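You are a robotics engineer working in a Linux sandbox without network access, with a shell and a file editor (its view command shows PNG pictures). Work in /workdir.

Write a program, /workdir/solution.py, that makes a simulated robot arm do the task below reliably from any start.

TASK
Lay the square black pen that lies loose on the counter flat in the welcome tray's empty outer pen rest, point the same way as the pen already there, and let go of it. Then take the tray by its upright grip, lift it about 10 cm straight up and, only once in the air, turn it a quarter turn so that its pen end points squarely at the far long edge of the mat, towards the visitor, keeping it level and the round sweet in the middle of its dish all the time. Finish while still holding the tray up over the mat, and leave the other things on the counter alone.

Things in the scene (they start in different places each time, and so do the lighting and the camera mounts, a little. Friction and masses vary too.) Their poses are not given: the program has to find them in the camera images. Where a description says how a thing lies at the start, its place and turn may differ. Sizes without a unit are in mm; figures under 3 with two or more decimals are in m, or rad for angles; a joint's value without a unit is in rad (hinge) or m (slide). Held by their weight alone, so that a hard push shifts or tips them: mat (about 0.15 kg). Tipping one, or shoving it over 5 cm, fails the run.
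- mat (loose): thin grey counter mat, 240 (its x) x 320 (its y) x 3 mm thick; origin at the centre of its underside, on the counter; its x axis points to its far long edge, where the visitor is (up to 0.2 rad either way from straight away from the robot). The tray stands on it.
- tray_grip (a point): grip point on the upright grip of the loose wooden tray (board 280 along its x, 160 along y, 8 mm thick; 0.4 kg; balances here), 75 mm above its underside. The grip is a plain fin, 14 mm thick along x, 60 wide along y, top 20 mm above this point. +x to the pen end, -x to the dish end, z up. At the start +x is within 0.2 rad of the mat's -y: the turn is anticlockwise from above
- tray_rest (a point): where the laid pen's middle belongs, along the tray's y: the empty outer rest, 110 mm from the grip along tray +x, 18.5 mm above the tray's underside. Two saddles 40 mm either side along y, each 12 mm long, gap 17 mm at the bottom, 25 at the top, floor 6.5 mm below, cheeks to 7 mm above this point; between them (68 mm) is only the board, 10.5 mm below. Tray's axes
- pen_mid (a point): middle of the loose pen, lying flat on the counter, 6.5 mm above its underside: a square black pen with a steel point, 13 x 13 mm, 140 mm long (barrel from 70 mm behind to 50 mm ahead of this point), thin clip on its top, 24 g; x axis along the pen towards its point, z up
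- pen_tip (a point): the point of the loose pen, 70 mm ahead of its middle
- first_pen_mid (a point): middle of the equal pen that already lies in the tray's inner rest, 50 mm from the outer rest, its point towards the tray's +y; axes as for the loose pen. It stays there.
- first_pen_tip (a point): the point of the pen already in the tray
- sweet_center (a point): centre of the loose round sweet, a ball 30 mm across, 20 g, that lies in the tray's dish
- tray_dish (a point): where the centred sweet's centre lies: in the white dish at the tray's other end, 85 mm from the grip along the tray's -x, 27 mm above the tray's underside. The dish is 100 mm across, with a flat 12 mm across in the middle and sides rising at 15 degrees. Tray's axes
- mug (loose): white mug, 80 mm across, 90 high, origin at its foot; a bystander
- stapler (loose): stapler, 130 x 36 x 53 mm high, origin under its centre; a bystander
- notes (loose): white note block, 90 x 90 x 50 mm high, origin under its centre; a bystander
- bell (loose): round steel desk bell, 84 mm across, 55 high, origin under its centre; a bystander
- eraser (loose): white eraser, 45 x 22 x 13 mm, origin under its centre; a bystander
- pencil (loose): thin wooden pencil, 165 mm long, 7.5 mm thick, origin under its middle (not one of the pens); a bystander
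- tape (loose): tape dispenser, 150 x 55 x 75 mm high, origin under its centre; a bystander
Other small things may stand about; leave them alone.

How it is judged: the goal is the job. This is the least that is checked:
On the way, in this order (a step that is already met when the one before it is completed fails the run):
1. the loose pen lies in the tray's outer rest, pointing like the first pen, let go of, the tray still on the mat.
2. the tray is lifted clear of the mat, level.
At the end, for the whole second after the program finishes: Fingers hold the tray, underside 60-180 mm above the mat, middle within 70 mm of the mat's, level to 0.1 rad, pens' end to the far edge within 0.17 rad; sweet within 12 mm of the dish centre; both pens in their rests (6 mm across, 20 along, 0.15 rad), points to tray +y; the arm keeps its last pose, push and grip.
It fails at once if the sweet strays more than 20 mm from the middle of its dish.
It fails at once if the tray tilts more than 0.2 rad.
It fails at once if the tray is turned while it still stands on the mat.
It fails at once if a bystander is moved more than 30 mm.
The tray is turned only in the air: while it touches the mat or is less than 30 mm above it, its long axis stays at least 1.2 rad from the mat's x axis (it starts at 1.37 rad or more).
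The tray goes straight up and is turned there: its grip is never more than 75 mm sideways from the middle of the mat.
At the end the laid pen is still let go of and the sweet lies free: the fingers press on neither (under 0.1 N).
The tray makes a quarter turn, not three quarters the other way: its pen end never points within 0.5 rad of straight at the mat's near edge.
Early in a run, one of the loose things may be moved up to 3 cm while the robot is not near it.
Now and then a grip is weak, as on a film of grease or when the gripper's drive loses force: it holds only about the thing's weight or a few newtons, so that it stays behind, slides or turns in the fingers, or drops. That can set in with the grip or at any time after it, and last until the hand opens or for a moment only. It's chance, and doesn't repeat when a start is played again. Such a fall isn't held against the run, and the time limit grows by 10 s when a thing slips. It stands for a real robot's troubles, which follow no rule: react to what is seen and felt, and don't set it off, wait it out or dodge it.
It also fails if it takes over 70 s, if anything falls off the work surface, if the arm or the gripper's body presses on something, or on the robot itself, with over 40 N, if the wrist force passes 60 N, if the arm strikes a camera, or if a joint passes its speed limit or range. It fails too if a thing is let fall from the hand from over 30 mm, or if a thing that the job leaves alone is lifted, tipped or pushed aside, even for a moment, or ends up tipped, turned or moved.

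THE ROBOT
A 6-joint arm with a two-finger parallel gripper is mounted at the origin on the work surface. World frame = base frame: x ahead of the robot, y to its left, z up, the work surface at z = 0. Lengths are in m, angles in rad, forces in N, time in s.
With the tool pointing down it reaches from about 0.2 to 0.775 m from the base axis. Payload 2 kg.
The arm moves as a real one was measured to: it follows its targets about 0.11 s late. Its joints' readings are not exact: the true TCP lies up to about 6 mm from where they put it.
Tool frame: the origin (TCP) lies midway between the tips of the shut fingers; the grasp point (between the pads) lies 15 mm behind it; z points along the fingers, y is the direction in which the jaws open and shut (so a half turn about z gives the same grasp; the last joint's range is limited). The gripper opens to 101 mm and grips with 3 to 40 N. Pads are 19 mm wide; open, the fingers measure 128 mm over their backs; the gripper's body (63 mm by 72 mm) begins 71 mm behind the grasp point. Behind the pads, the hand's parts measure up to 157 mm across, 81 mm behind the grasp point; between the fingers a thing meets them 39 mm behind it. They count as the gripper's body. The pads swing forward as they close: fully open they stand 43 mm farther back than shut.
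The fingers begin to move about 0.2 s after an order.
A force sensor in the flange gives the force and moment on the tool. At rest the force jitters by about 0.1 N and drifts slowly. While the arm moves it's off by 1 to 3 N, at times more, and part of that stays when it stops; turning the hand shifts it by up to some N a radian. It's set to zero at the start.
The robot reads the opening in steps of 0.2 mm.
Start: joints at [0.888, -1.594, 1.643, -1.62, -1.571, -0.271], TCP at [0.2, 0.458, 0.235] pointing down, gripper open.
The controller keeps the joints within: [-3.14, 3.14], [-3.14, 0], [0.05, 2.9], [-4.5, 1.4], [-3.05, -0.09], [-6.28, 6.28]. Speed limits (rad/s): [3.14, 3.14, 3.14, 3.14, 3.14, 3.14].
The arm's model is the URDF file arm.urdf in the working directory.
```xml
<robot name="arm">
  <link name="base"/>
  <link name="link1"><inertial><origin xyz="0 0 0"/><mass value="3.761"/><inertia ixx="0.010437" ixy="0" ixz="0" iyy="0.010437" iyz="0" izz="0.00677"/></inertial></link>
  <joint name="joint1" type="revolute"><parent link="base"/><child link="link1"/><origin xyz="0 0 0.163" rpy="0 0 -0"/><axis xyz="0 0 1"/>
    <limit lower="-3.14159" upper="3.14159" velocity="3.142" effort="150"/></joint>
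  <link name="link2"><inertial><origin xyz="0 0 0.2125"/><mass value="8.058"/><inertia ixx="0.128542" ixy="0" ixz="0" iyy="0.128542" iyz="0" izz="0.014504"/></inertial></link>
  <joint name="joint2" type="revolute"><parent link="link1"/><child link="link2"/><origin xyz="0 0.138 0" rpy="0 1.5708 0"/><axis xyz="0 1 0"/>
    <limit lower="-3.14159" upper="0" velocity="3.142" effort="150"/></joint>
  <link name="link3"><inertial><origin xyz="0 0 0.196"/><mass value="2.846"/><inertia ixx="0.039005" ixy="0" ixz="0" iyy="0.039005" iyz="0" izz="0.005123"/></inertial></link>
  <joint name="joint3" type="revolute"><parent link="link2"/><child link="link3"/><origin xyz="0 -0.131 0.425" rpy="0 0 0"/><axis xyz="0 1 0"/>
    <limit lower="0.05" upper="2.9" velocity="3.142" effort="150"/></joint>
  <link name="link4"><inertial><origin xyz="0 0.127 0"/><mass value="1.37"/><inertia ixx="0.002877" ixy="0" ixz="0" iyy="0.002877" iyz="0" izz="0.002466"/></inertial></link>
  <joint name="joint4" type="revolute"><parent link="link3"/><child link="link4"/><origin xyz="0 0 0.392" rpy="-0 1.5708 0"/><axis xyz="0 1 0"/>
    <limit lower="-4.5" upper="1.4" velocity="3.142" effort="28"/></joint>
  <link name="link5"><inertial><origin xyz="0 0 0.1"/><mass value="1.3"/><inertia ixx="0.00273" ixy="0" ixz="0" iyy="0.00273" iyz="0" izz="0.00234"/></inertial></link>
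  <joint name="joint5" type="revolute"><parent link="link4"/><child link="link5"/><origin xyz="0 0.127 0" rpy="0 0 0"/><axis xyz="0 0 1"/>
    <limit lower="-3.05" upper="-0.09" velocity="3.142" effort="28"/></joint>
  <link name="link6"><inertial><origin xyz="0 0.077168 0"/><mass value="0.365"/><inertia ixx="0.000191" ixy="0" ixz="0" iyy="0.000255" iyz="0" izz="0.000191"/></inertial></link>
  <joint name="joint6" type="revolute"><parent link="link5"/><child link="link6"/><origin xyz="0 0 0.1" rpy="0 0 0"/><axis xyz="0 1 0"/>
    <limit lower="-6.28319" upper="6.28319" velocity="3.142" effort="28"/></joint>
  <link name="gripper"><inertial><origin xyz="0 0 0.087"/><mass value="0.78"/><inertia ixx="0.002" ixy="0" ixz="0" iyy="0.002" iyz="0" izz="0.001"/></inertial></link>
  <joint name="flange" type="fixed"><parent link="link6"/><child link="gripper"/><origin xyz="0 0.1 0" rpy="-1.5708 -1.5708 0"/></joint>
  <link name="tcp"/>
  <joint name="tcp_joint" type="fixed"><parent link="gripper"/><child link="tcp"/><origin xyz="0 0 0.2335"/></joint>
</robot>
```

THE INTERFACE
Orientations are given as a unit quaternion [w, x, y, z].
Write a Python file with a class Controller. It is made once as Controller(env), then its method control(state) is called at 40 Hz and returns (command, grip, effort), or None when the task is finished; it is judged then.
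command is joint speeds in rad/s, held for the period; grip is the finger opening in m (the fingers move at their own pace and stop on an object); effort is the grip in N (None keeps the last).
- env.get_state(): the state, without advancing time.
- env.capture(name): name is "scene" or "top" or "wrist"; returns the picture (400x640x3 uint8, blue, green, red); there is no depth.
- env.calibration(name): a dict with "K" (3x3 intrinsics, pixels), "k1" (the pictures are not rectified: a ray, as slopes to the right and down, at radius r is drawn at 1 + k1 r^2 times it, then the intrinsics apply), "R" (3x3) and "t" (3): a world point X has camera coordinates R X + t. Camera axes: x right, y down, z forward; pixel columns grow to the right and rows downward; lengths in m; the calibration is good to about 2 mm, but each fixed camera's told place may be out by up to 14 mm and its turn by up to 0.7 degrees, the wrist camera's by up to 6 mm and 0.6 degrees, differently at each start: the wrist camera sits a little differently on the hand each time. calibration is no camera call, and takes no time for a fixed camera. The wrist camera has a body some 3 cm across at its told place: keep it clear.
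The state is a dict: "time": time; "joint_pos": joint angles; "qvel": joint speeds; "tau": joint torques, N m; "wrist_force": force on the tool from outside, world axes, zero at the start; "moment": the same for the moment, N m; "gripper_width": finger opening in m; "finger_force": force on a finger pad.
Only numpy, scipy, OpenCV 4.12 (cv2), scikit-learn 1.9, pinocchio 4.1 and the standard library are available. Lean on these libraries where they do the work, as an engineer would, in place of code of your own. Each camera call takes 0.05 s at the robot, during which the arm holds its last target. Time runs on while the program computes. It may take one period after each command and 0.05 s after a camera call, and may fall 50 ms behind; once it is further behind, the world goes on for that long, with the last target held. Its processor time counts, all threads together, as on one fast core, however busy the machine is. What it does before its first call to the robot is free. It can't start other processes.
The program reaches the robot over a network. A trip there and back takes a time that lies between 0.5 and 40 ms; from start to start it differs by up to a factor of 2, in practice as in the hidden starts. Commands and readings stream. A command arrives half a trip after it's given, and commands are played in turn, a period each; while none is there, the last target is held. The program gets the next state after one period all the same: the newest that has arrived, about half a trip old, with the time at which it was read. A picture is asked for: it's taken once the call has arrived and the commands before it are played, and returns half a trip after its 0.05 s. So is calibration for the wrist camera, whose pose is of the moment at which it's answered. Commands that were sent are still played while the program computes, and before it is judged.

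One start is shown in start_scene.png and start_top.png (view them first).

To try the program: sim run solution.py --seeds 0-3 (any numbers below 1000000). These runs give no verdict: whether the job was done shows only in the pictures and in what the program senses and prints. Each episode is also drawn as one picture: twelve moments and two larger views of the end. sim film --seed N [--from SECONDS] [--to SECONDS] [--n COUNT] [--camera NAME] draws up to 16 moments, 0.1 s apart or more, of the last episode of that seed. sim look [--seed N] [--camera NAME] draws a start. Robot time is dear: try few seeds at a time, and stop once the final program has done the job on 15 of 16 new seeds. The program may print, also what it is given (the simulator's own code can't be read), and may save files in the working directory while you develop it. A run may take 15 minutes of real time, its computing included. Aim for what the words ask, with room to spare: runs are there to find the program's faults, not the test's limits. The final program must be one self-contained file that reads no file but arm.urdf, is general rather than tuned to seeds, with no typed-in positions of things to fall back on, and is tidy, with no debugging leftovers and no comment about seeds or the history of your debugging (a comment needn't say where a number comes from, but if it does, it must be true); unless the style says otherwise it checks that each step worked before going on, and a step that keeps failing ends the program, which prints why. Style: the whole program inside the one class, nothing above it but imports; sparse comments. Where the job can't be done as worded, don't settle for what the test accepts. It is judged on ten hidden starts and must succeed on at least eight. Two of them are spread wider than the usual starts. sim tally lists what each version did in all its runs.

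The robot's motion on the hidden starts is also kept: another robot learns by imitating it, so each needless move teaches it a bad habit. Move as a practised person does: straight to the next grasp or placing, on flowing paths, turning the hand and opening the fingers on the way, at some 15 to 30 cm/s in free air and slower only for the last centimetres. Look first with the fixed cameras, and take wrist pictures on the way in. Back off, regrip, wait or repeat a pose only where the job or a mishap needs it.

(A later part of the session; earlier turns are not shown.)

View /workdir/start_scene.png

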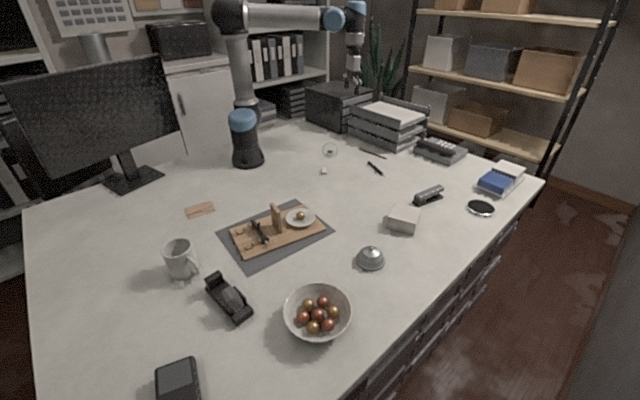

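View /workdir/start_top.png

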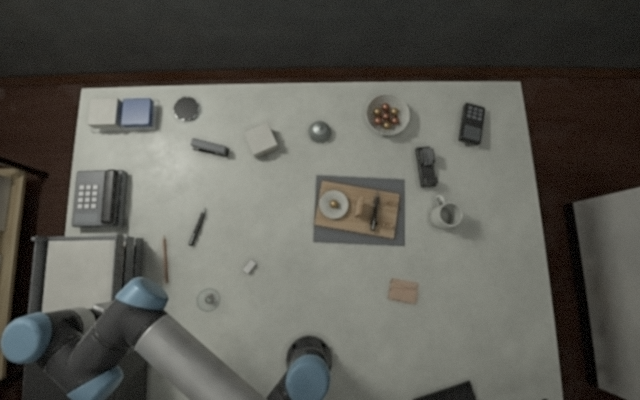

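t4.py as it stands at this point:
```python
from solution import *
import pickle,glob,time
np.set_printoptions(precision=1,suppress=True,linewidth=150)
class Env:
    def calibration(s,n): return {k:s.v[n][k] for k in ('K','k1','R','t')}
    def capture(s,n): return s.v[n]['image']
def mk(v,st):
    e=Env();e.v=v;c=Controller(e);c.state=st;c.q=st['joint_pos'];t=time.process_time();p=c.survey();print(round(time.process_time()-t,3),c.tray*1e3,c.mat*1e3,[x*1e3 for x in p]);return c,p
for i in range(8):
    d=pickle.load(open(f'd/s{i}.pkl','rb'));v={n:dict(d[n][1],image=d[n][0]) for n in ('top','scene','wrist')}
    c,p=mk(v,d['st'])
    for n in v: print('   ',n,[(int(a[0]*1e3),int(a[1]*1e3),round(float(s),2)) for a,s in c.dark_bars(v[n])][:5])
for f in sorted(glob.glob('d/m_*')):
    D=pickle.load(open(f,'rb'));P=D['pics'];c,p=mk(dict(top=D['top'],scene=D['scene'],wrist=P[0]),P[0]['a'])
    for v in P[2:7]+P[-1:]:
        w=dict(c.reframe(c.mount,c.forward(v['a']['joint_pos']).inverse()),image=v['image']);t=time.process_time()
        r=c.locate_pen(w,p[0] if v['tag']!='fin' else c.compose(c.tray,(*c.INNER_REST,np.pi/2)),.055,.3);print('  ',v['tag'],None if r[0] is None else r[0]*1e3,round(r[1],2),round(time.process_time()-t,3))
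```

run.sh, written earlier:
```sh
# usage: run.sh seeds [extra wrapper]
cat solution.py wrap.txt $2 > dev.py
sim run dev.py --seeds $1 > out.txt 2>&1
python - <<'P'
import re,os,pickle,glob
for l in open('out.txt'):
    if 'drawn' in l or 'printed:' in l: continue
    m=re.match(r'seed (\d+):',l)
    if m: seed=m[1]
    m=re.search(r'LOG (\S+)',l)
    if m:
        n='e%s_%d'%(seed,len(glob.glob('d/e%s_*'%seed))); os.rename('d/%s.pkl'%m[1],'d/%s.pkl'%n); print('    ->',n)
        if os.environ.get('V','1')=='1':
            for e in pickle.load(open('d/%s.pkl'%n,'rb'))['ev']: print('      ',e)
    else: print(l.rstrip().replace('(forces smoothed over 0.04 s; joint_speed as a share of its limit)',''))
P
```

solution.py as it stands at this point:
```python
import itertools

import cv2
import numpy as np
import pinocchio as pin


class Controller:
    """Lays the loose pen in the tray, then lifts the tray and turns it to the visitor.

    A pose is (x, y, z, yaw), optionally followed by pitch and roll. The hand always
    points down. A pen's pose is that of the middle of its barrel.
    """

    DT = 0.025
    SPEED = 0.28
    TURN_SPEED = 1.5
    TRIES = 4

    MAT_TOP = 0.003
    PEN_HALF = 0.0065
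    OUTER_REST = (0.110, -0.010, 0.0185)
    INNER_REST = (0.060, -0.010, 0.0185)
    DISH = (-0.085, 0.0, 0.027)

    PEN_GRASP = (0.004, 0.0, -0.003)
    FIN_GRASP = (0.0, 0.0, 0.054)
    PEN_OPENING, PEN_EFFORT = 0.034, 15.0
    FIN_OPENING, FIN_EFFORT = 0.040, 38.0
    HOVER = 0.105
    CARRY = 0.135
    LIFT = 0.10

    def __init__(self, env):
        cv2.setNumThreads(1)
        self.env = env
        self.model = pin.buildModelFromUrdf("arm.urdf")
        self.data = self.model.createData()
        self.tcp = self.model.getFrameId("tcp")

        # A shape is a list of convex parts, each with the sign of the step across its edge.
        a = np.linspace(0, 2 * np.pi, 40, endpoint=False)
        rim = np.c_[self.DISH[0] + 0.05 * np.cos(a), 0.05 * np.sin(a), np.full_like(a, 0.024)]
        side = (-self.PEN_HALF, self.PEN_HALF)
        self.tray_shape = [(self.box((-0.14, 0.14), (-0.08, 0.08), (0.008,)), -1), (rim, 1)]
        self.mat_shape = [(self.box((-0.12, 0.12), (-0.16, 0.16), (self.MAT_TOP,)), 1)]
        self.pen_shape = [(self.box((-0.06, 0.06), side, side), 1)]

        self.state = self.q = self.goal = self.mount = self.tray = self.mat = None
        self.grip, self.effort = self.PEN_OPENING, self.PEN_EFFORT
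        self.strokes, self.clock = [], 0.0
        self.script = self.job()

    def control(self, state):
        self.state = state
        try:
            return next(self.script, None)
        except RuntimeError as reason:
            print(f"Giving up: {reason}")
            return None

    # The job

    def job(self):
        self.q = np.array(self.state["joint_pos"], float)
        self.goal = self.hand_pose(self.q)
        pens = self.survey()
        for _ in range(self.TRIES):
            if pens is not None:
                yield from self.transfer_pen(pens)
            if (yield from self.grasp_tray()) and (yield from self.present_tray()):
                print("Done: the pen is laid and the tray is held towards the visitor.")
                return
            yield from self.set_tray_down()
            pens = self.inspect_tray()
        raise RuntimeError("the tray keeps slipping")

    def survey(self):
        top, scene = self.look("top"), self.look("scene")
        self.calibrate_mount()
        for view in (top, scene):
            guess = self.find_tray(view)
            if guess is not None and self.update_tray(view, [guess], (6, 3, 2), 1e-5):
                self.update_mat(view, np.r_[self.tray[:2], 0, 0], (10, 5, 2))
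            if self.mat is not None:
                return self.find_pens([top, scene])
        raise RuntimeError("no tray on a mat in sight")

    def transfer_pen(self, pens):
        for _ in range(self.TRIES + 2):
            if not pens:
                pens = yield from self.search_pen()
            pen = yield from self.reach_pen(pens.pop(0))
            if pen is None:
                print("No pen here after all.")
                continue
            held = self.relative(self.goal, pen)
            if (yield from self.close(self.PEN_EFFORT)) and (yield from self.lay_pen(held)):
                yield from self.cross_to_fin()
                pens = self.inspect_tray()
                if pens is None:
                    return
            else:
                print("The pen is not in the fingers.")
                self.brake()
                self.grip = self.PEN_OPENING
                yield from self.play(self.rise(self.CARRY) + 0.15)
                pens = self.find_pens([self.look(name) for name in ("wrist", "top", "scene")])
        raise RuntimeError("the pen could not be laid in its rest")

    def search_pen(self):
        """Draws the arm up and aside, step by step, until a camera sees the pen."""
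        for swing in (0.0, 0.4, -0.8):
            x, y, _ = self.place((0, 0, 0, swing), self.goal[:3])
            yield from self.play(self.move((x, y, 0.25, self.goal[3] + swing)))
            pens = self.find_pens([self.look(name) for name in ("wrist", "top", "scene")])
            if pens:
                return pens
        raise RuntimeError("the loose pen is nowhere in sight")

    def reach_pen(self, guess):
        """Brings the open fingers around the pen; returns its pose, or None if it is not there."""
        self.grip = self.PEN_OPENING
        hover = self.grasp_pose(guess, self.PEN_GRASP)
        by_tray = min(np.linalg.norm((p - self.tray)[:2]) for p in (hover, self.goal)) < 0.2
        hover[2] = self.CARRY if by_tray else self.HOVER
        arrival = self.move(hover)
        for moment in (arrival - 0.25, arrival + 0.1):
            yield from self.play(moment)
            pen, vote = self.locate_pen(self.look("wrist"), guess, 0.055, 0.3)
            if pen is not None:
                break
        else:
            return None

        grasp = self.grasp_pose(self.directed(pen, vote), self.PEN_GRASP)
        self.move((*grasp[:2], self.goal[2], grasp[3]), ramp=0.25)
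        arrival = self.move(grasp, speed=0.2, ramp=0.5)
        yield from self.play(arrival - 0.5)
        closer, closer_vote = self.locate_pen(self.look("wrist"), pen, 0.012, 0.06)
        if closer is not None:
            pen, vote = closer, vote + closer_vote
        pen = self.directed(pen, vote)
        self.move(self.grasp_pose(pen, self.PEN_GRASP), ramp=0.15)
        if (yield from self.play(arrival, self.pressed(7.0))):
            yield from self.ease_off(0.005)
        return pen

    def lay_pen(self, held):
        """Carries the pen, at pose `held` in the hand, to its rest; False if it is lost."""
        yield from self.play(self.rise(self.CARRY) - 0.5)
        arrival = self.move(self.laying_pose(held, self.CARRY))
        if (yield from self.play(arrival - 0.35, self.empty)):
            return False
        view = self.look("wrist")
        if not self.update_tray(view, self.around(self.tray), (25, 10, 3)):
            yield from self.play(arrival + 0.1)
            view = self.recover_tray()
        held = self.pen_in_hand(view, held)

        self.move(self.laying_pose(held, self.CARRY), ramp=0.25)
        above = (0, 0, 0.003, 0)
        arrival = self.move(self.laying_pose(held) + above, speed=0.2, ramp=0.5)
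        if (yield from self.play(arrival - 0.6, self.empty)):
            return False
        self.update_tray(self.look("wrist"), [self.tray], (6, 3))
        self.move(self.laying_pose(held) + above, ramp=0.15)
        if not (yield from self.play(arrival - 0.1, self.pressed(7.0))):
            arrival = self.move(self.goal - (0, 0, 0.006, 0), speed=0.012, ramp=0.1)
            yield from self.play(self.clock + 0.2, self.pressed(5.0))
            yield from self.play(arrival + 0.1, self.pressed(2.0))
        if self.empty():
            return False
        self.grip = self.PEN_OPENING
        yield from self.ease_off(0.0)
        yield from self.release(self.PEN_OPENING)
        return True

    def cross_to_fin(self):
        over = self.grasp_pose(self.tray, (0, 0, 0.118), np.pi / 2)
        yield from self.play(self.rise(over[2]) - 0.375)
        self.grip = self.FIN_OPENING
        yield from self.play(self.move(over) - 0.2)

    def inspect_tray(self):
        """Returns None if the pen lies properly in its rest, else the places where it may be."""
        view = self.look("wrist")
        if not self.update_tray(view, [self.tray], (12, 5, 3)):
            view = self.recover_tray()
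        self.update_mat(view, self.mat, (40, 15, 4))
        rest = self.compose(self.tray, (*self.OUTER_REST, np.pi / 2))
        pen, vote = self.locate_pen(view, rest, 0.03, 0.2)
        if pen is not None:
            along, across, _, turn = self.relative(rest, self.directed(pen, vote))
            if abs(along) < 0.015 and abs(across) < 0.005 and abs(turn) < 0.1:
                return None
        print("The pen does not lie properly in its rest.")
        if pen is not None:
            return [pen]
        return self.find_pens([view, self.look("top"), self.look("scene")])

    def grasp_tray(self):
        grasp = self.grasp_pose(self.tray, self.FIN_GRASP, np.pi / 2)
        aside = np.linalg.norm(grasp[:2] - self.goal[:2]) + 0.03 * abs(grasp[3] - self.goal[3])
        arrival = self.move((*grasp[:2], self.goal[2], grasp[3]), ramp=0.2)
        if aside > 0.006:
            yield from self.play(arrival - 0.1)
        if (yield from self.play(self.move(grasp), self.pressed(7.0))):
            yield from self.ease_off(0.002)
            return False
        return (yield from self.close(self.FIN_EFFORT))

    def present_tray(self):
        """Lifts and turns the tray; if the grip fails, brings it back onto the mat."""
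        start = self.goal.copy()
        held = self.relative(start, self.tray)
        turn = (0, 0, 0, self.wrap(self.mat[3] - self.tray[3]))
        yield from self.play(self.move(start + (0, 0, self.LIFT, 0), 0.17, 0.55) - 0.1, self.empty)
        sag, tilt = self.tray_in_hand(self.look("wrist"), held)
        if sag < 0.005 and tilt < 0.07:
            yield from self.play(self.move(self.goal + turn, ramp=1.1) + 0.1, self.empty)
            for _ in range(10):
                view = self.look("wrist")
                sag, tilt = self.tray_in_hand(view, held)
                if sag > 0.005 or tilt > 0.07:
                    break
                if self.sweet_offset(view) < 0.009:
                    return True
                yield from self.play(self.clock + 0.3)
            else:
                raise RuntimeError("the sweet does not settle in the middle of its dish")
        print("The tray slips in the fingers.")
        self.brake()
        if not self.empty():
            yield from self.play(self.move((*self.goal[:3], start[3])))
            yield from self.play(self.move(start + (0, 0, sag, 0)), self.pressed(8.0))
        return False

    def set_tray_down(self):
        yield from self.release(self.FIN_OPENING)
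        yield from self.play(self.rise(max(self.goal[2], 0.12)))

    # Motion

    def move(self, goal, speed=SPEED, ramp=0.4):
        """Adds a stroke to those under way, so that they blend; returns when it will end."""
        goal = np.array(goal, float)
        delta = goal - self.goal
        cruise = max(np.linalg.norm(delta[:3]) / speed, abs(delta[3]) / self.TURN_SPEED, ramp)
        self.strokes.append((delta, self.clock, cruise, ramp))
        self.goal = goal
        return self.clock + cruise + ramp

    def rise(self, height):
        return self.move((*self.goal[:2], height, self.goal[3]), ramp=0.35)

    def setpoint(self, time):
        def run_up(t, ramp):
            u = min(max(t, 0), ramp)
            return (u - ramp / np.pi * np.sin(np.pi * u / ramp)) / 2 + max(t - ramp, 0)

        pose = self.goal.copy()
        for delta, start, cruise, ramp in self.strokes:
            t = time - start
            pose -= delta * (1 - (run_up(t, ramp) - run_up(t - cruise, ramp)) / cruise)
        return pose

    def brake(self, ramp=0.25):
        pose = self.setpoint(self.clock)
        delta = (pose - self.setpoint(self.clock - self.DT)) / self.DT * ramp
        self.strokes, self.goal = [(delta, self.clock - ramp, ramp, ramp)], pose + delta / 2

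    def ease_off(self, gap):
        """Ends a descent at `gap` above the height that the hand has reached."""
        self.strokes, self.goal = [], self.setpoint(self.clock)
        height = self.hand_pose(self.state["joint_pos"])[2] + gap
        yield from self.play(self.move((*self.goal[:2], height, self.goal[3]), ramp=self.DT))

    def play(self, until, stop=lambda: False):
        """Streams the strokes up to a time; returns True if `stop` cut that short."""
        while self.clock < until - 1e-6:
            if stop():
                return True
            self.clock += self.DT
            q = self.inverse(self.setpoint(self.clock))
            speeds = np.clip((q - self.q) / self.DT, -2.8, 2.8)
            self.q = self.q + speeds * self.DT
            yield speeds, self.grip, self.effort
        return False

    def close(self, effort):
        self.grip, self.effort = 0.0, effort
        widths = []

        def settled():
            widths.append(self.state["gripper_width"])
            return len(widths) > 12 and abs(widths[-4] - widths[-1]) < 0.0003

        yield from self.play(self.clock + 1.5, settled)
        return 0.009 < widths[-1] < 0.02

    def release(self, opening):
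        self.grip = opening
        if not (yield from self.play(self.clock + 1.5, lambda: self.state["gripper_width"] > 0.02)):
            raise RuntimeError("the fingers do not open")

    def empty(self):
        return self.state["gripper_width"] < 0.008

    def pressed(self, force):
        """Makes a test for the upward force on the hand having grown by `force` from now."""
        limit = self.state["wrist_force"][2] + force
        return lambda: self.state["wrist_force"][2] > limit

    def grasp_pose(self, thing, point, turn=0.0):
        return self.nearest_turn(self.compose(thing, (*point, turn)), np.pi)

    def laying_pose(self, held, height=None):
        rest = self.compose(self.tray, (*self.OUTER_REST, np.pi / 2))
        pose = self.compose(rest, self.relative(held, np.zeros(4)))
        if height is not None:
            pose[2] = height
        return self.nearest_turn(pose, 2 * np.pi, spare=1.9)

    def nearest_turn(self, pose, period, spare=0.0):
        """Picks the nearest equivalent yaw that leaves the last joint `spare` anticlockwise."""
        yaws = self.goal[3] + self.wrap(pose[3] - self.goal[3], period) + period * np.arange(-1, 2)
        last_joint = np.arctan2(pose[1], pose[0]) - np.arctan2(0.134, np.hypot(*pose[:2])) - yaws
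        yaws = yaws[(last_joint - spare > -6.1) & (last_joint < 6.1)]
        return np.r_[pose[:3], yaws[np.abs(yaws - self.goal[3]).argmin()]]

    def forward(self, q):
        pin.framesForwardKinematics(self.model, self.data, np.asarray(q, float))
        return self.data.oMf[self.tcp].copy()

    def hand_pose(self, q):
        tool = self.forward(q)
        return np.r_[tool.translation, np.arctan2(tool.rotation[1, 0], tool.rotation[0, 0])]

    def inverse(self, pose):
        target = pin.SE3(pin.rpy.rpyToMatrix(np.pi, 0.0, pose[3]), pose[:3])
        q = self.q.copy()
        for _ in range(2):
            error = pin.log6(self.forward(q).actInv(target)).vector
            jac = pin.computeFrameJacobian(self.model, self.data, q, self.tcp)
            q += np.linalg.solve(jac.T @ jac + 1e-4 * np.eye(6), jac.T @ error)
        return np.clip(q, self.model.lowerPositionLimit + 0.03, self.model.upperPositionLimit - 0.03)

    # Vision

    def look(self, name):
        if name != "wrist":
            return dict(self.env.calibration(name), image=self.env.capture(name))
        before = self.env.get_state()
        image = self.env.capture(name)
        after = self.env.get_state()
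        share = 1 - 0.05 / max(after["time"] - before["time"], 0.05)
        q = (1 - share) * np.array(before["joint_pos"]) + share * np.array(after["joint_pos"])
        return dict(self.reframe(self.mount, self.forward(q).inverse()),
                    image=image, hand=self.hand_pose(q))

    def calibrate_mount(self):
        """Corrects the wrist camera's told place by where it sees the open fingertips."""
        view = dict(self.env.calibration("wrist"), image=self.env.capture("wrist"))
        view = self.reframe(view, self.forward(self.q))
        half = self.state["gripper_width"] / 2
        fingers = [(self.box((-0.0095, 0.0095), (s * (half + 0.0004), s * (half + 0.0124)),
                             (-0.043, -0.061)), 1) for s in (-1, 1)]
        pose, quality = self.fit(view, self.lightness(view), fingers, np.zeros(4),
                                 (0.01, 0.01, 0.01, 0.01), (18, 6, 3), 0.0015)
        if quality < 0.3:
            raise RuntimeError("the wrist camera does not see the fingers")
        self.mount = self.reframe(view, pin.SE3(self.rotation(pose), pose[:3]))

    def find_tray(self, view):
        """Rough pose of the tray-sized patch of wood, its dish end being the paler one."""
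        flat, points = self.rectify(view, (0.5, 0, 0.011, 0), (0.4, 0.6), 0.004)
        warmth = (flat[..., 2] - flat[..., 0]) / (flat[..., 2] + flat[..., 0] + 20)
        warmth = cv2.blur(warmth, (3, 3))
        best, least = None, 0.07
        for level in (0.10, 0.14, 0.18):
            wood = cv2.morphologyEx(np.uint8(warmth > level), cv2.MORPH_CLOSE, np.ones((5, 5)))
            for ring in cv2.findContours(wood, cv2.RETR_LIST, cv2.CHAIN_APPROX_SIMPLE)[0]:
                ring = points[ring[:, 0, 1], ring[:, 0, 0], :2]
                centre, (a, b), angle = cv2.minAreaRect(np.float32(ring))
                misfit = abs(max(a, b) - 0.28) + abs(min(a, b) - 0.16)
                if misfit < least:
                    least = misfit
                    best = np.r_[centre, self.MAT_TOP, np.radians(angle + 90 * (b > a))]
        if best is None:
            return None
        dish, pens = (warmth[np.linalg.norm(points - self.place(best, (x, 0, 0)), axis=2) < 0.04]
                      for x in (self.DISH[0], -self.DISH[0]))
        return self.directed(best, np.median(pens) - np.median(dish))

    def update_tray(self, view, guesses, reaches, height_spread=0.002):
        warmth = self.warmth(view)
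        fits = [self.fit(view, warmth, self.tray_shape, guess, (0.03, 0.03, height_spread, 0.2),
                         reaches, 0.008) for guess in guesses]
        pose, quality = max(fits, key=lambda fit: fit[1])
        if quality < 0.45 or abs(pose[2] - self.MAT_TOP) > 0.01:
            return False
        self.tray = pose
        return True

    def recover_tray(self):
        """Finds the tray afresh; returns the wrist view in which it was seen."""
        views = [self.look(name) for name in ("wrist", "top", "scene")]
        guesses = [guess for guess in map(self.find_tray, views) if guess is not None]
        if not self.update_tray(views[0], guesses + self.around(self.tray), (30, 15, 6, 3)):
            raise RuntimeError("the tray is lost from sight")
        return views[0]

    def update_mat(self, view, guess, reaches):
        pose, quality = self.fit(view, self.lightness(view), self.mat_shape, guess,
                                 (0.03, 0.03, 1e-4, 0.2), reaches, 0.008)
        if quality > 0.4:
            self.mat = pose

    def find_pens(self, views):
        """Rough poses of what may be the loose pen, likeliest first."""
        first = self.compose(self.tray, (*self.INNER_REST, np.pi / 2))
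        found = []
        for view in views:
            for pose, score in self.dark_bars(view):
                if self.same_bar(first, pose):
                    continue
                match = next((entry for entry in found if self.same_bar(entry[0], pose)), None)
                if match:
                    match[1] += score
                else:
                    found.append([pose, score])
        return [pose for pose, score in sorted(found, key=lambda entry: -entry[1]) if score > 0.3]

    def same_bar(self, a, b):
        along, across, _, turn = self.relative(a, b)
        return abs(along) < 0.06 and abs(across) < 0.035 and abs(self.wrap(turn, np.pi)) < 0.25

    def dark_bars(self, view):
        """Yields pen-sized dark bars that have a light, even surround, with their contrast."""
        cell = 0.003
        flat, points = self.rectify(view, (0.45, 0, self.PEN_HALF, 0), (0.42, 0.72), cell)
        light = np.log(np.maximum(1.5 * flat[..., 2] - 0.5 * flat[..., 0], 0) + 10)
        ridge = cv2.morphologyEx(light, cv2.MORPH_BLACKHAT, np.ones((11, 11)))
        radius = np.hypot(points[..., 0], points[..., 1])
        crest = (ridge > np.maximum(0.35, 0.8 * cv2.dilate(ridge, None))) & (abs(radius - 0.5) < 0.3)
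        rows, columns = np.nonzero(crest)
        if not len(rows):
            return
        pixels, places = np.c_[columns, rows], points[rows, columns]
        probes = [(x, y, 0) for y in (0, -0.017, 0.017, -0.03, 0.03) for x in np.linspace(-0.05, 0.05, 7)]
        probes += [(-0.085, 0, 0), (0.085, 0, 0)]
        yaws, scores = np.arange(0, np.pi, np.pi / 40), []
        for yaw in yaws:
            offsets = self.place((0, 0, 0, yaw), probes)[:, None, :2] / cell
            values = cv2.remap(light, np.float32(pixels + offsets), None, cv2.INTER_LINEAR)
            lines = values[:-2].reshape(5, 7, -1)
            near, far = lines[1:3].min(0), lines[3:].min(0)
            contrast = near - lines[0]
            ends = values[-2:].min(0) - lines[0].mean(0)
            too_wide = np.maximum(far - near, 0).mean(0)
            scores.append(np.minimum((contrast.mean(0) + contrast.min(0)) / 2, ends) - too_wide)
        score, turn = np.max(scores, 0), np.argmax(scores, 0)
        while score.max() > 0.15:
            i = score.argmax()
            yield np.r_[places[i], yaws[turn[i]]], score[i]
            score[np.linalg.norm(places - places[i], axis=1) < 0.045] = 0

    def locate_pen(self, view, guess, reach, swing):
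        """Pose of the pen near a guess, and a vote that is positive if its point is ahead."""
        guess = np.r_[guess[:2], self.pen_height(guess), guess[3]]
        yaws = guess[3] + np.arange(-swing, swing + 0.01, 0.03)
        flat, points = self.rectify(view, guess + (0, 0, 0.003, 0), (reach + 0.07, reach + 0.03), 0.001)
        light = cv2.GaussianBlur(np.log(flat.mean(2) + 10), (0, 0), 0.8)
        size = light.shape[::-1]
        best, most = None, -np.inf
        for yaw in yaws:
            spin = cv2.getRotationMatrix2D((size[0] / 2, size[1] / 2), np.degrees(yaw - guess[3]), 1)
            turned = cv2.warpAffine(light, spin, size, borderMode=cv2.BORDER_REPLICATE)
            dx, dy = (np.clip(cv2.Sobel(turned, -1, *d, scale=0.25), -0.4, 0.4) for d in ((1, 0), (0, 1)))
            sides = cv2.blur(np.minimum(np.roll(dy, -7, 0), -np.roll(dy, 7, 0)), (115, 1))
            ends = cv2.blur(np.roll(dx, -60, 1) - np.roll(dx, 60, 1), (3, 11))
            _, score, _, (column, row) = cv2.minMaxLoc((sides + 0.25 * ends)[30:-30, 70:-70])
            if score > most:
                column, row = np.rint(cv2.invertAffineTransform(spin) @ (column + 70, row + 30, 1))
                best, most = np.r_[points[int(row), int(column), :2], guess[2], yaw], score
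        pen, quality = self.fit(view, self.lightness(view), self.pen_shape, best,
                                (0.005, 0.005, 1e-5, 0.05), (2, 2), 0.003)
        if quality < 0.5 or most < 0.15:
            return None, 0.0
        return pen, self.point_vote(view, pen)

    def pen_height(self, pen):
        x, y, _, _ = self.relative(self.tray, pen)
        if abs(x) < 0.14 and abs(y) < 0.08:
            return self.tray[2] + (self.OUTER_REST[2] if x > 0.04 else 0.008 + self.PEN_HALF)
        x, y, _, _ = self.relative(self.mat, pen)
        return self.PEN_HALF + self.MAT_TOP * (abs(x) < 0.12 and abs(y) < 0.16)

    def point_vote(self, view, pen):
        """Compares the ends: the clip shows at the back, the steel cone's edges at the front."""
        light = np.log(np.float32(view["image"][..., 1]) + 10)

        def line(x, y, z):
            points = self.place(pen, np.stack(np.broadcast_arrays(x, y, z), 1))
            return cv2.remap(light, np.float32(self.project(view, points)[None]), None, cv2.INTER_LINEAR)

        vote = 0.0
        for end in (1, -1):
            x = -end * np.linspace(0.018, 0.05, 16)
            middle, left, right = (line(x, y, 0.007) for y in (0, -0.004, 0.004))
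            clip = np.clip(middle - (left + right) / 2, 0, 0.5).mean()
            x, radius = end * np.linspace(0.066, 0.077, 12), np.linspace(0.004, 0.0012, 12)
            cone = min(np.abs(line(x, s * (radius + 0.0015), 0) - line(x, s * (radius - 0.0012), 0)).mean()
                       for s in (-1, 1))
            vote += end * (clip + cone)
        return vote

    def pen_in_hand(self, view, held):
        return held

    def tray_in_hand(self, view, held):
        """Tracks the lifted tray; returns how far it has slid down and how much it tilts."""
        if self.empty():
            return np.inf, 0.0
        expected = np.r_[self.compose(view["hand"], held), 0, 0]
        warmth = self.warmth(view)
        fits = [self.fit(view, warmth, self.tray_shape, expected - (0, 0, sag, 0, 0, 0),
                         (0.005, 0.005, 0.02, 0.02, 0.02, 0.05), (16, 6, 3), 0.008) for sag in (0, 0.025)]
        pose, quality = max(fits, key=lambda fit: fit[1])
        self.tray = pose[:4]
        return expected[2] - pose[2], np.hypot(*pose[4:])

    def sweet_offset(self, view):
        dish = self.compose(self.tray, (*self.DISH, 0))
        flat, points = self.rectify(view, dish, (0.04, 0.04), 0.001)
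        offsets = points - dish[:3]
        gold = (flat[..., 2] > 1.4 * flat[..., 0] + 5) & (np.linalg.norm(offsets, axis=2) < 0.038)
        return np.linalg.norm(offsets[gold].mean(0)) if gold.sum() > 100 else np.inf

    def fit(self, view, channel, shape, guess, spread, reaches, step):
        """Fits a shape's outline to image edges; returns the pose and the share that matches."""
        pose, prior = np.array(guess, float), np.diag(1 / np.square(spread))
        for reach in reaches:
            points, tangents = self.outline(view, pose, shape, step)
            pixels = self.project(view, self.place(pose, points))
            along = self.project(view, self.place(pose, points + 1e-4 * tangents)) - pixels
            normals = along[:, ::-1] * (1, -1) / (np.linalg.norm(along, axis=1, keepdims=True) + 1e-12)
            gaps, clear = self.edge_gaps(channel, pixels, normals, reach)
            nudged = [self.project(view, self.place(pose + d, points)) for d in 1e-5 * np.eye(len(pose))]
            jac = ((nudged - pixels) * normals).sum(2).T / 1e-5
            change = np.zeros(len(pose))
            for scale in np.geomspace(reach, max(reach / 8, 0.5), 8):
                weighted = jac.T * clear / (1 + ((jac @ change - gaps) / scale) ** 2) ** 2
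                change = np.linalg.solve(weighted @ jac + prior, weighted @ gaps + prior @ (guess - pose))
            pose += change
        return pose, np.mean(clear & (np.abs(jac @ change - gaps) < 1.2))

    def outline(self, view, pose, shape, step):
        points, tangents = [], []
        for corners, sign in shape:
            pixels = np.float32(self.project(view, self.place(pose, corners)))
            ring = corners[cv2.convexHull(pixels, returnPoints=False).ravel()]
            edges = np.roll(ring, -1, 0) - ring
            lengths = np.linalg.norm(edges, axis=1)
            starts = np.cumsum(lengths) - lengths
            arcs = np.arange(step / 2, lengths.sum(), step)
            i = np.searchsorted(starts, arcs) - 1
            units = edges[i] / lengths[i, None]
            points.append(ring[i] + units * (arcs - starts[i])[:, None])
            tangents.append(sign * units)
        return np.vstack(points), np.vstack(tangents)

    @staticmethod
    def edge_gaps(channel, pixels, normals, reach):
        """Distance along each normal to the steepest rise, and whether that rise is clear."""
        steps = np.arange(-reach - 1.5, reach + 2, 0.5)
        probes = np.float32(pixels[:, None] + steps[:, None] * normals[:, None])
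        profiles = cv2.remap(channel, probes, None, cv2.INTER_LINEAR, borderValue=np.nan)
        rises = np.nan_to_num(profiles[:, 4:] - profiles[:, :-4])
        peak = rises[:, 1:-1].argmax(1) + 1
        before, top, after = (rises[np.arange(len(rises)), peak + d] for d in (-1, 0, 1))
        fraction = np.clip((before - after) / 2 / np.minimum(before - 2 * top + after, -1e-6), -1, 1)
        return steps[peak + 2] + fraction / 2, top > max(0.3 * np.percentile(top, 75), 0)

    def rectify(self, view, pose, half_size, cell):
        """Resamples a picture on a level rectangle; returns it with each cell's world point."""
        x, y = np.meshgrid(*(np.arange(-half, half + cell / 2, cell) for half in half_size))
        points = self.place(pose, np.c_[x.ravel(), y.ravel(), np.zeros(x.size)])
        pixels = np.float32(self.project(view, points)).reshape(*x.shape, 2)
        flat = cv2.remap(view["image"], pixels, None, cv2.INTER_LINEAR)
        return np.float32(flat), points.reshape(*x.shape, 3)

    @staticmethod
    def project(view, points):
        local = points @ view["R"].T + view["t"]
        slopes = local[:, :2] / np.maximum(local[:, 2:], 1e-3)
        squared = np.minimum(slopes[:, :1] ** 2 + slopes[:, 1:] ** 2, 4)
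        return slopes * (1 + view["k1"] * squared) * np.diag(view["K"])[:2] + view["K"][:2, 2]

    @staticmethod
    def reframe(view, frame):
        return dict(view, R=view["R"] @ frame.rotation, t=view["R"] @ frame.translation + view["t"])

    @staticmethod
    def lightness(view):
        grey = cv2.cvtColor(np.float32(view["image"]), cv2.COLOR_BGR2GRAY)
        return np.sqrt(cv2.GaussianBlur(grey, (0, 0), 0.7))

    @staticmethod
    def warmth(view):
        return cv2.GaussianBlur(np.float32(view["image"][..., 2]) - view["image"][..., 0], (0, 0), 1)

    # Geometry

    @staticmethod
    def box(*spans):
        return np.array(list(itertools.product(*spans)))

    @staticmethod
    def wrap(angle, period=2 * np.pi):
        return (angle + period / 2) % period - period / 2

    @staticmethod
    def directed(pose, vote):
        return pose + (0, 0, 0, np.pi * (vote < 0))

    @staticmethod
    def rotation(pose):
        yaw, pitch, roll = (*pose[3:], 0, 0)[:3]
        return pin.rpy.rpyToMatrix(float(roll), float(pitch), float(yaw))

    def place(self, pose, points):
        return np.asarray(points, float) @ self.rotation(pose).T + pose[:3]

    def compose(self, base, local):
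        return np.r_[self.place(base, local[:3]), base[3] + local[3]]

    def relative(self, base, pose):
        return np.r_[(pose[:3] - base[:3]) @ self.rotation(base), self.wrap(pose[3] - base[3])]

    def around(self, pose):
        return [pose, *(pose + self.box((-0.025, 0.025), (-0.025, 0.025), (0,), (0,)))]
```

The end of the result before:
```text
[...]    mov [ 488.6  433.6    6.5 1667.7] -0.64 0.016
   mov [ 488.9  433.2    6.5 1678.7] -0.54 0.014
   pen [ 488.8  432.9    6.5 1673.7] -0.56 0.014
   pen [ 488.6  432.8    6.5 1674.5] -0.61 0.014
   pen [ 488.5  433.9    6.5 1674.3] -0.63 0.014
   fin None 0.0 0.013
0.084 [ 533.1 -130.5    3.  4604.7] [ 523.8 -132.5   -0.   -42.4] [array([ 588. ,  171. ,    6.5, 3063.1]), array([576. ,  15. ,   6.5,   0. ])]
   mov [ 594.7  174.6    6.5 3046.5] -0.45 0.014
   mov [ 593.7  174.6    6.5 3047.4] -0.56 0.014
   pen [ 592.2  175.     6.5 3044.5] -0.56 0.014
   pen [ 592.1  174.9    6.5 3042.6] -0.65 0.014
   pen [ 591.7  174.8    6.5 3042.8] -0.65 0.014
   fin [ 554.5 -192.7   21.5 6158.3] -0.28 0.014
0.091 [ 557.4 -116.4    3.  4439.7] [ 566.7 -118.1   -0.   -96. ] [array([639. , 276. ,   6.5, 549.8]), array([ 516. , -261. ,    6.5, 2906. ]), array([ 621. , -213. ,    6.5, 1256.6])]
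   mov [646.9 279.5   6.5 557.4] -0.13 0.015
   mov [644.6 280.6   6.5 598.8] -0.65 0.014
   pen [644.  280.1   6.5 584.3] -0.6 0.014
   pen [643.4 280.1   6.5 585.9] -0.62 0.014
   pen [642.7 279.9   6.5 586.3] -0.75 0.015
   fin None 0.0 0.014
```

```bash
cd /workdir; python - <<'E'
s=open('solution.py').read()
s=s.replace("light = cv2.GaussianBlur(np.log(flat.mean(2) + 10), (0, 0), 0.8)","light = self.unlike_pen(flat)")
s=s.replace("self.fit(view, self.lightness(view), self.pen_shape, best,","self.fit(view, self.unlike_pen(view[\"image\"]), self.pen_shape, best,")
s=s.replace('''    @staticmethod
    def warmth(view):''','''    @staticmethod
    def unlike_pen(image):
        """Low on the black barrel; high on light things and on wood, even in shadow."""
        blue, green, red = cv2.split(cv2.GaussianBlur(np.float32(image), (0, 0), 0.7))
        return np.log(green + 2 * np.maximum(red - blue - 6, 0) + 10)

    @staticmethod
    def warmth(view):''')
open('solution.py','w').write(s)
E
OMP_NUM_THREADS=1 python t4.py | tail -28 | cut -c1-90; bash run.sh 0-3
```

```text
0.108 [ 615.6  -65.2    3.  4737.5] [ 619.3  -71.9   -0.  -103.2] [array([ 459. ,  309. , 
   mov [ 469.9  313.8    6.5 1866.2] -0.54 0.021
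   mov [ 469.6  312.3    6.5 1845.3] -0.55 0.02
   pen [ 469.9  312.8    6.5 1868.9] -0.55 0.02
   pen [ 470.   312.8    6.5 1860.1] -0.58 0.02
   pen [ 469.3  313.9    6.5 1865. ] -0.68 0.02
   fin None 0.0 0.019
0.13 [ 526.  -124.9    3.  4405.2] [ 526.5 -120.9   -0.  -176.9] [array([ 480. ,  432. ,  
   mov [ 488.6  433.5    6.5 1666.6] -0.63 0.027
   mov [ 488.9  433.2    6.5 1680.1] -0.53 0.026
   pen [ 488.7  432.9    6.5 1676.4] -0.55 0.025
   pen [ 488.7  432.8    6.5 1675.6] -0.6 0.024
   pen [ 488.8  432.7    6.5 1673.7] -0.62 0.024
   fin None 0.0 0.022
0.12 [ 533.1 -130.5    3.  4604.7] [ 523.8 -132.5   -0.   -42.4] [array([ 588. ,  171. ,  
   mov [ 594.8  174.7    6.5 3050.5] -0.43 0.022
   mov [ 593.6  174.1    6.5 3041.9] -0.53 0.021
   pen [ 592.2  175.     6.5 3044.6] -0.56 0.022
   pen [ 592.1  174.8    6.5 3041.9] -0.64 0.021
   pen [ 591.6  174.7    6.5 3044. ] -0.66 0.02
   fin None 0.0 0.019
0.132 [ 557.4 -116.4    3.  4439.7] [ 566.7 -118.1   -0.   -96. ] [array([639. , 276. ,   
   mov [646.7 280.    6.5 553.4] -0.19 0.022
   mov [644.5 280.6   6.5 601. ] -0.65 0.021
   pen [643.9 279.9   6.5 582.8] -0.6 0.021
   pen [643.4 280.1   6.5 585.6] -0.62 0.021
   pen [642.7 279.8   6.5 586.9] -0.73 0.021
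   fin None 0.0 0.018
seed 0: ran (14.23 s, 0.05 s of it while the program computed)
  peaks : {'wrist_N': 11.91, 'joint_speed': 0.42}
    Done: the pen is laid and the tray is held towards the visitor.
    -> e0_0
       0.00 tray True [ 536.1 -183.2    3.  4601.9] q 0.93
       0.00 mat [ 528.8 -189.3   -0.  -202.4] q 1.00
       0.00 cands [ 426.   255.     6.5 2906. ] [ 678.   420.     6.5 1649.3]
       1.52 pen [ 411.7  256.2    6.5 2904.9] vote -0.12 q 0.61
       2.10 pen [ 410.7  257.9    6.5 2884.6] vote -0.59 q 0.74
       5.50 tray True [ 531.4 -186.     3.4 4607. ] q 0.85
       5.50 held [-4. -0.  3.  0.] [-4. -0.  3.  0.] q 0.00
       6.03 tray True [ 531.1 -186.3    2.2 4607.3] q 0.63
       8.11 tray True [ 531.5 -185.9    3.4 4607. ] q 0.83
       8.11 mat [ 524.1 -192.9    0.1 -198.9] q 0.76
       8.11 pen [ 511.1 -294.    21.9 6156.8] vote 0.68 q 0.61
       10.53 inhand [0.8 6.2] [  531.6  -185.1    98.7 -1675.3] q 0.80
       12.88 inhand [0.8 9.9] [ 530.8 -185.4  102.3 -201.2] q 0.78
       12.88 sweet 5.7
seed 1: ran (14.01 s, 0.07 s of it while the program computed)
  peaks : {'wrist_N': 20.24, 'joint_speed': 0.65}
    Done: the pen is laid and the tray is held towards the visitor.
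    -> e1_0
       0.00 tray True [ 421.3   65.7    3.  4856.9] q 0.94
       0.00 mat [425.8  67.5  -0.  179.8] q 1.00
       0.00 cands [ 405.   381.     6.5 1256.6] [ 678.   402.     6.5 1570.8] [324.  498.    6.5 314.2] [ 660.  -435.     6.5 2827.4]
       1.30 pen None vote 0.00 q 0.48
       1.70 pen [ 417.9  362.3    6.5 1293.3] vote -0.71 q 0.66
       2.28 pen [ 417.5  362.2    6.5 1288.8] vote -0.60 q 0.77
       5.13 tray True [ 435.4   42.5    3.2 4850.9] q 0.80
       5.13 held [    4.      0.      3.  -3141.6] [    4.      0.      3.  -3141.6] q 0.00
       5.66 tray True [ 435.2   42.8    1.4 4850.3] q 0.67
       7.91 tray True [ 435.4   42.9    2.8 4849.7] q 0.81
       7.91 mat [439.4  44.6   0.  172.8] q 0.82
       7.91 pen [ 441.3  -69.3   21.3 6397.5] vote 0.49 q 0.64
       10.31 inhand [ 0.4 13.4] [  435.5    42.1    98.4 -1435.9] q 0.79
       12.66 inhand [ 0.3 11.9] [435.5  43.3 102.1 169.6] q 0.79
       12.66 sweet 3.3
seed 2: ran (40.57 s, 0.57 s of it while the program computed)
  peaks : {'wrist_N': 31.21, 'joint_speed': 0.64}
    The pen does not lie properly in its rest.
    The pen does not lie properly in its rest.
    The pen does not lie properly in its rest.
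    The pen does not lie properly in its rest.
    The pen does not lie properly in its rest.
    The pen does not lie properly in its rest.
    Giving up: the pen could not be laid in its rest
    -> e2_0
       0.00 tray True [ 555.9  -45.3    3.  4373.2] q 0.89
       0.00 mat [ 554.2  -48.     0.  -163.9] q 1.00
       0.00 cands [606.  321.    6.5  78.5] [ 627.    90.     6.5 2906. ] [ 678.  -399.     6.5 2906. ]
       2.00 pen [613.2 326.8   6.5 108.7] vote -0.54 q 0.57
       2.58 pen [610.1 327.9   6.5 114.7] vote -0.58 q 0.67
       5.78 tray True [ 545.8  -50.2    4.2 4377.6] q 0.79
       5.78 held [    4.      0.      3.  -3141.6] [    4.      0.      3.  -3141.6] q 0.00
       6.31 tray True [ 545.   -49.5    3.3 4372.1] q 0.68
       8.53 tray True [ 546.1  -48.3    4.  4371.9] q 0.83
       8.53 mat [ 543.5  -53.     0.  -164.3] q 0.61
       8.53 pen None vote 0.00 q 0.39
       8.53 cands [ 492.  -150.     6.5 2748.9] [ 369.   135.     6.5 2356.2] [ 354.    63.     6.5 2513.3] [ 609.    90.     6.5 2906. ] [423.  480.    6.5 235.6] [156.  633.    6.5   0. ] [333.  597.    6.5   0. ] [ 678.  -399.     6.5 2906. ]
       9.36 pen [ 516.8 -104.    22.5 2817.6] vote -0.50 q 0.63
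       10.01 pen [ 517.2 -102.6   22.5 2803.7] vote -0.65 q 0.62
       11.76 tray True [ 545.3  -49.8    4.4 4372.4] q 0.80
       11.76 held [    4.      0.      3.  -3141.6] [    4.      0.      3.  -3141.6] q 0.00
       12.28 tray True [ 545.1  -49.4    3.3 4372. ] q 0.66
       13.98 tray True [ 546.8  -46.7    3.9 4371.9] q 0.84
       13.98 mat [ 544.2  -51.5    0.1 -164.2] q 0.62
       13.98 pen None vote 0.00 q 0.41
       13.98 cands [ 492.  -153.     6.5 2748.9] [ 354.    60.     6.5 2591.8] [ 372.   132.     6.5 2356.2] [ 606.    93.     6.5 2906. ] [414.  477.    6.5 235.6] [ 636.  -429.     6.5 2827.4] [ 681.  -399.     6.5 2906. ] [342.  597.    6.5   0. ] [144.  630.    6.5   0. ]
       14.79 pen None vote 0.00 q 0.45
       15.19 pen [ 501.1 -150.5   22.4 2802. ] vote -0.52 q 0.89
       15.84 pen [ 499.9 -149.8   22.4 2804.8] vote -0.55 q 0.90
       17.59 tray True [ 545.2  -49.4    4.4 4371.9] q 0.72
       17.59 held [    4.      0.      3.  -3141.6] [    4.      0.      3.  -3141.6] q 0.00
       18.12 tray True [ 545.1  -49.4    3.3 4372.2] q 0.66
       20.24 tray True [ 546.1  -48.3    3.9 4371.8] q 0.83
       20.24 mat [ 543.5  -53.     0.1 -163.7] q 0.62
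       20.24 pen None vote 0.00 q 0.25
       20.24 cands [ 492.  -153.     6.5 2748.9] [ 369.   135.     6.5 2356.2] [ 354.    60.     6.5 2591.8] [ 609.    90.     6.5 2906. ] [423.  480.    6.5 235.6] [345.  597.    6.5   0. ] [144.  633.    6.5   0. ] [ 690.  -399.     6.5 2906. ] [ 636.  -429.     6.5 2827.4]
       21.04 pen None vote 0.00 q 0.46
       21.45 pen [ 500.1 -150.2   22.4 2801. ] vote -0.51 q 0.89
       22.10 pen [ 499.1 -149.6   22.4 2805.1] vote -0.53 q 0.87
       23.85 tray True [ 545.2  -49.4    4.2 4371.6] q 0.73
       23.85 held [    4.      0.      3.  -3141.6] [    4.      0.      3.  -3141.6] q 0.00
       24.38 tray True [ 545.1  -49.4    3.3 4372.3] q 0.68
       26.50 tray True [ 546.1  -48.3    3.8 4372. ] q 0.84
       26.50 mat [ 543.5  -53.     0.1 -164. ] q 0.64
       26.50 pen None vote 0.00 q 0.44
       26.50 cands [ 492.  -153.     6.5 2748.9] [ 369.   135.     6.5 2356.2] [ 354.    60.     6.5 2591.8] [ 609.    90.     6.5 2906. ] [414.  477.    6.5 235.6] [159.  633.    6.5   0. ] [ 678.  -399.     6.5 2906. ]
       27.28 pen None vote 0.00 q 0.44
       27.68 pen [ 500.4 -150.3   22.3 2799.4] vote -0.57 q 0.84
       28.33 pen [ 499.3 -149.7   22.3 2803.3] vote -0.52 q 0.91
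       30.08 tray True [ 545.2  -49.4    4.  4371.8] q 0.71
       30.08 held [    4.      0.      3.  -3141.6] [    4.      0.      3.  -3141.6] q 0.00
       30.62 tray True [ 545.1  -49.4    3.2 4372.2] q 0.68
       32.74 tray True [ 546.1  -48.3    3.9 4371.9] q 0.84
       32.74 mat [ 543.5  -53.     0.1 -163.7] q 0.66
       32.74 pen None vote 0.00 q 0.28
       32.74 cands [ 492.  -153.     6.5 2748.9] [ 369.   135.     6.5 2356.2] [ 354.    60.     6.5 2591.8] [ 606.    90.     6.5 2906. ] [ 681.  -399.     6.5 2906. ] [342.  597.    6.5   0. ] [414.  477.    6.5 235.6] [147.  630.    6.5   0. ]
       33.53 pen None vote 0.00 q 0.46
       33.93 pen [ 500.1 -150.2   22.4 2802. ] vote -0.51 q 0.89
       34.58 pen [ 499.  -149.5   22.4 2805.1] vote -0.58 q 0.88
       36.33 tray True [ 545.2  -49.4    4.3 4371.5] q 0.72
       36.33 held [    4.      0.      3.  -3141.6] [    4.      0.      3.  -3141.6] q 0.00
       36.86 tray True [ 545.1  -49.4    3.3 4372.3] q 0.66
       38.98 tray True [ 546.8  -46.7    3.9 4372.1] q 0.84
       38.98 mat [ 544.2  -51.4    0.2 -163.7] q 0.65
       38.98 pen None vote 0.00 q 0.31
       38.98 cands [ 492.  -153.     6.5 2748.9] [ 345.    69.     6.5 2434.7] [ 372.   132.     6.5 2356.2] [ 606.    93.     6.5 2906. ] [ 678.  -399.     6.5 2906. ] [342.  597.    6.5   0. ] [423.  480.    6.5 235.6] [156.  633.    6.5   0. ]
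seed 3: ran (36.08 s, 0.58 s of it while the program computed)
  peaks : {'wrist_N': 9.89, 'joint_speed': 0.24}
    The pen does not lie properly in its rest.
    The pen does not lie properly in its rest.
    The pen is not in the fingers.
    The pen is not in the fingers.
    The pen does not lie properly in its rest.
    The pen does not lie properly in its rest.
    Giving up: the pen could not be laid in its rest
    -> e3_0
       0.00 tray True [ 514.7 -157.7    3.  4616.5] q 0.91
       0.00 mat [ 522.9 -155.7    0.    33.1] q 1.00
       0.00 cands [ 474.   372.     6.5 3063.1] [432.  486.    6.5 235.6] [ 174.   519.     6.5 1413.7]
       1.48 pen [ 479.9  381.6    6.5 3034.6] vote -0.71 q 0.63
       2.06 pen [ 477.8  382.     6.5 3034.7] vote -0.79 q 0.53
       5.78 tray True [ 514.7 -151.1    3.  4605.9] q 0.81
       5.78 held [-4.  0.  3.  0.] [-4.  0.  3.  0.] q 0.00
       6.31 tray True [ 514.6 -151.     1.3 4606.2] q 0.62
       8.37 tray True [ 514.9 -150.9    3.1 4605.8] q 0.82
       8.37 mat [ 522.7 -149.9    0.    25.6] q 0.59
       8.37 pen None vote 0.00 q 0.38
       8.37 cands [ 492.  -270.     6.5 3063.1] [ 339.    -9.     6.5 2434.7] [ 336.   -78.     6.5 2513.3] [ 306.   615.     6.5 3063.1] [435.  486.    6.5 235.6] [558.   -3.    6.5   0. ] [ 255.   -48.     6.5 2434.7] [201.  615.    6.5  78.5]
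       9.21 pen None vote 0.00 q 0.48
       9.61 pen [ 493.5 -259.8   21.6 3033. ] vote -0.61 q 0.73
       10.26 pen [ 492.8 -259.3   21.6 3021.5] vote -0.56 q 0.64
       12.01 tray True [ 514.5 -151.1    2.8 4606.1] q 0.71
       12.01 held [-4.  0.  3.  0.] [-4.  0.  3.  0.] q 0.00
       12.53 tray True [ 514.5 -151.2    2.6 4605.6] q 0.62
       14.66 tray True [ 514.9 -150.9    3.1 4606. ] q 0.80
       14.66 mat [ 522.8 -149.8    0.1   25.9] q 0.61
       14.66 pen None vote 0.00 q 0.43
       14.66 cands [ 492.  -267.     6.5    0. ] [ 339.    -9.     6.5 2434.7] [ 303.   615.     6.5 3063.1] [432.  486.    6.5 235.6] [ 336.   -78.     6.5 2513.3] [ 558.     3.     6.5 3063.1] [ 252.   -48.     6.5 2434.7]
       15.47 pen None vote 0.00 q 0.40
       15.87 pen [ 493.1 -260.    21.6  -95.7] vote 0.72 q 0.66
       16.52 pen [ 493.  -259.9   21.6  -96.7] vote 0.61 q 0.68
       18.74 cands [ 492.  -264.     6.5 3063.1] [ 297.  -120.     6.5 2591.8] [ 297.  -186.     6.5 2670.4] [267.  615.    6.5  78.5] [432.  486.    6.5 235.6] [ 147.   615.     6.5 3063.1]
       19.52 pen [ 493.2 -260.1   21.6 3048.8] vote -0.58 q 0.73
       20.18 pen [ 492.8 -259.6   21.6 3034.1] vote -0.57 q 0.64
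       22.40 cands [ 480.  -264.     6.5 2984.5] [ 300.  -120.     6.5 2591.8] [ 297.  -186.     6.5 2670.4] [ 303.   615.     6.5 3063.1] [435.  486.    6.5 235.6] [165.  615.    6.5  78.5]
       23.18 pen [ 493.5 -259.7   21.6 3021.8] vote -0.52 q 0.71
       23.82 pen [ 492.7 -259.7   21.6 3039.6] vote -0.69 q 0.69
       25.57 tray True [ 514.5 -151.1    2.7 4605.5] q 0.70
       25.57 held [-4. -0.  3.  0.] [-4. -0.  3.  0.] q 0.00
       26.10 tray True [ 514.5 -151.2    2.6 4605.4] q 0.62
       28.23 tray True [ 514.9 -150.9    3.2 4605.8] q 0.80
       28.23 mat [ 522.8 -149.8    0.1   26.1] q 0.61
       28.23 pen None vote 0.00 q 0.37
       28.23 cands [ 480.  -267.     6.5 3063.1] [ 342.    -9.     6.5 2434.7] [432.  486.    6.5 235.6] [ 303.   615.     6.5 3063.1] [ 336.   -78.     6.5 2513.3] [ 558.     3.     6.5 3063.1] [ 147.   615.     6.5 3063.1] [ 252.   -48.     6.5 2434.7]
       29.05 pen None vote 0.00 q 0.39
       29.45 pen [ 493.8 -259.8   21.7 3018.8] vote -0.53 q 0.66
       30.11 pen [ 492.8 -259.7   21.7 3035.1] vote -0.66 q 0.68
       31.86 tray True [ 514.5 -151.1    2.8 4605.8] q 0.71
       31.86 held [-4. -0.  3.  0.] [-4. -0.  3.  0.] q 0.00
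       32.38 tray True [ 514.5 -151.1    2.6 4605.6] q 0.62
       34.51 tray True [ 514.9 -150.9    3.1 4605.8] q 0.80
       34.51 mat [ 522.8 -149.7    0.2   26.5] q 0.63
       34.51 pen None vote 0.00 q 0.44
       34.51 cands [ 477.  -267.     6.5 3063.1] [ 339.    -9.     6.5 2434.7] [435.  486.    6.5 235.6] [ 336.   -78.     6.5 2513.3] [ 558.     3.     6.5 3063.1] [ 252.   -48.     6.5 2434.7]
4 run
```

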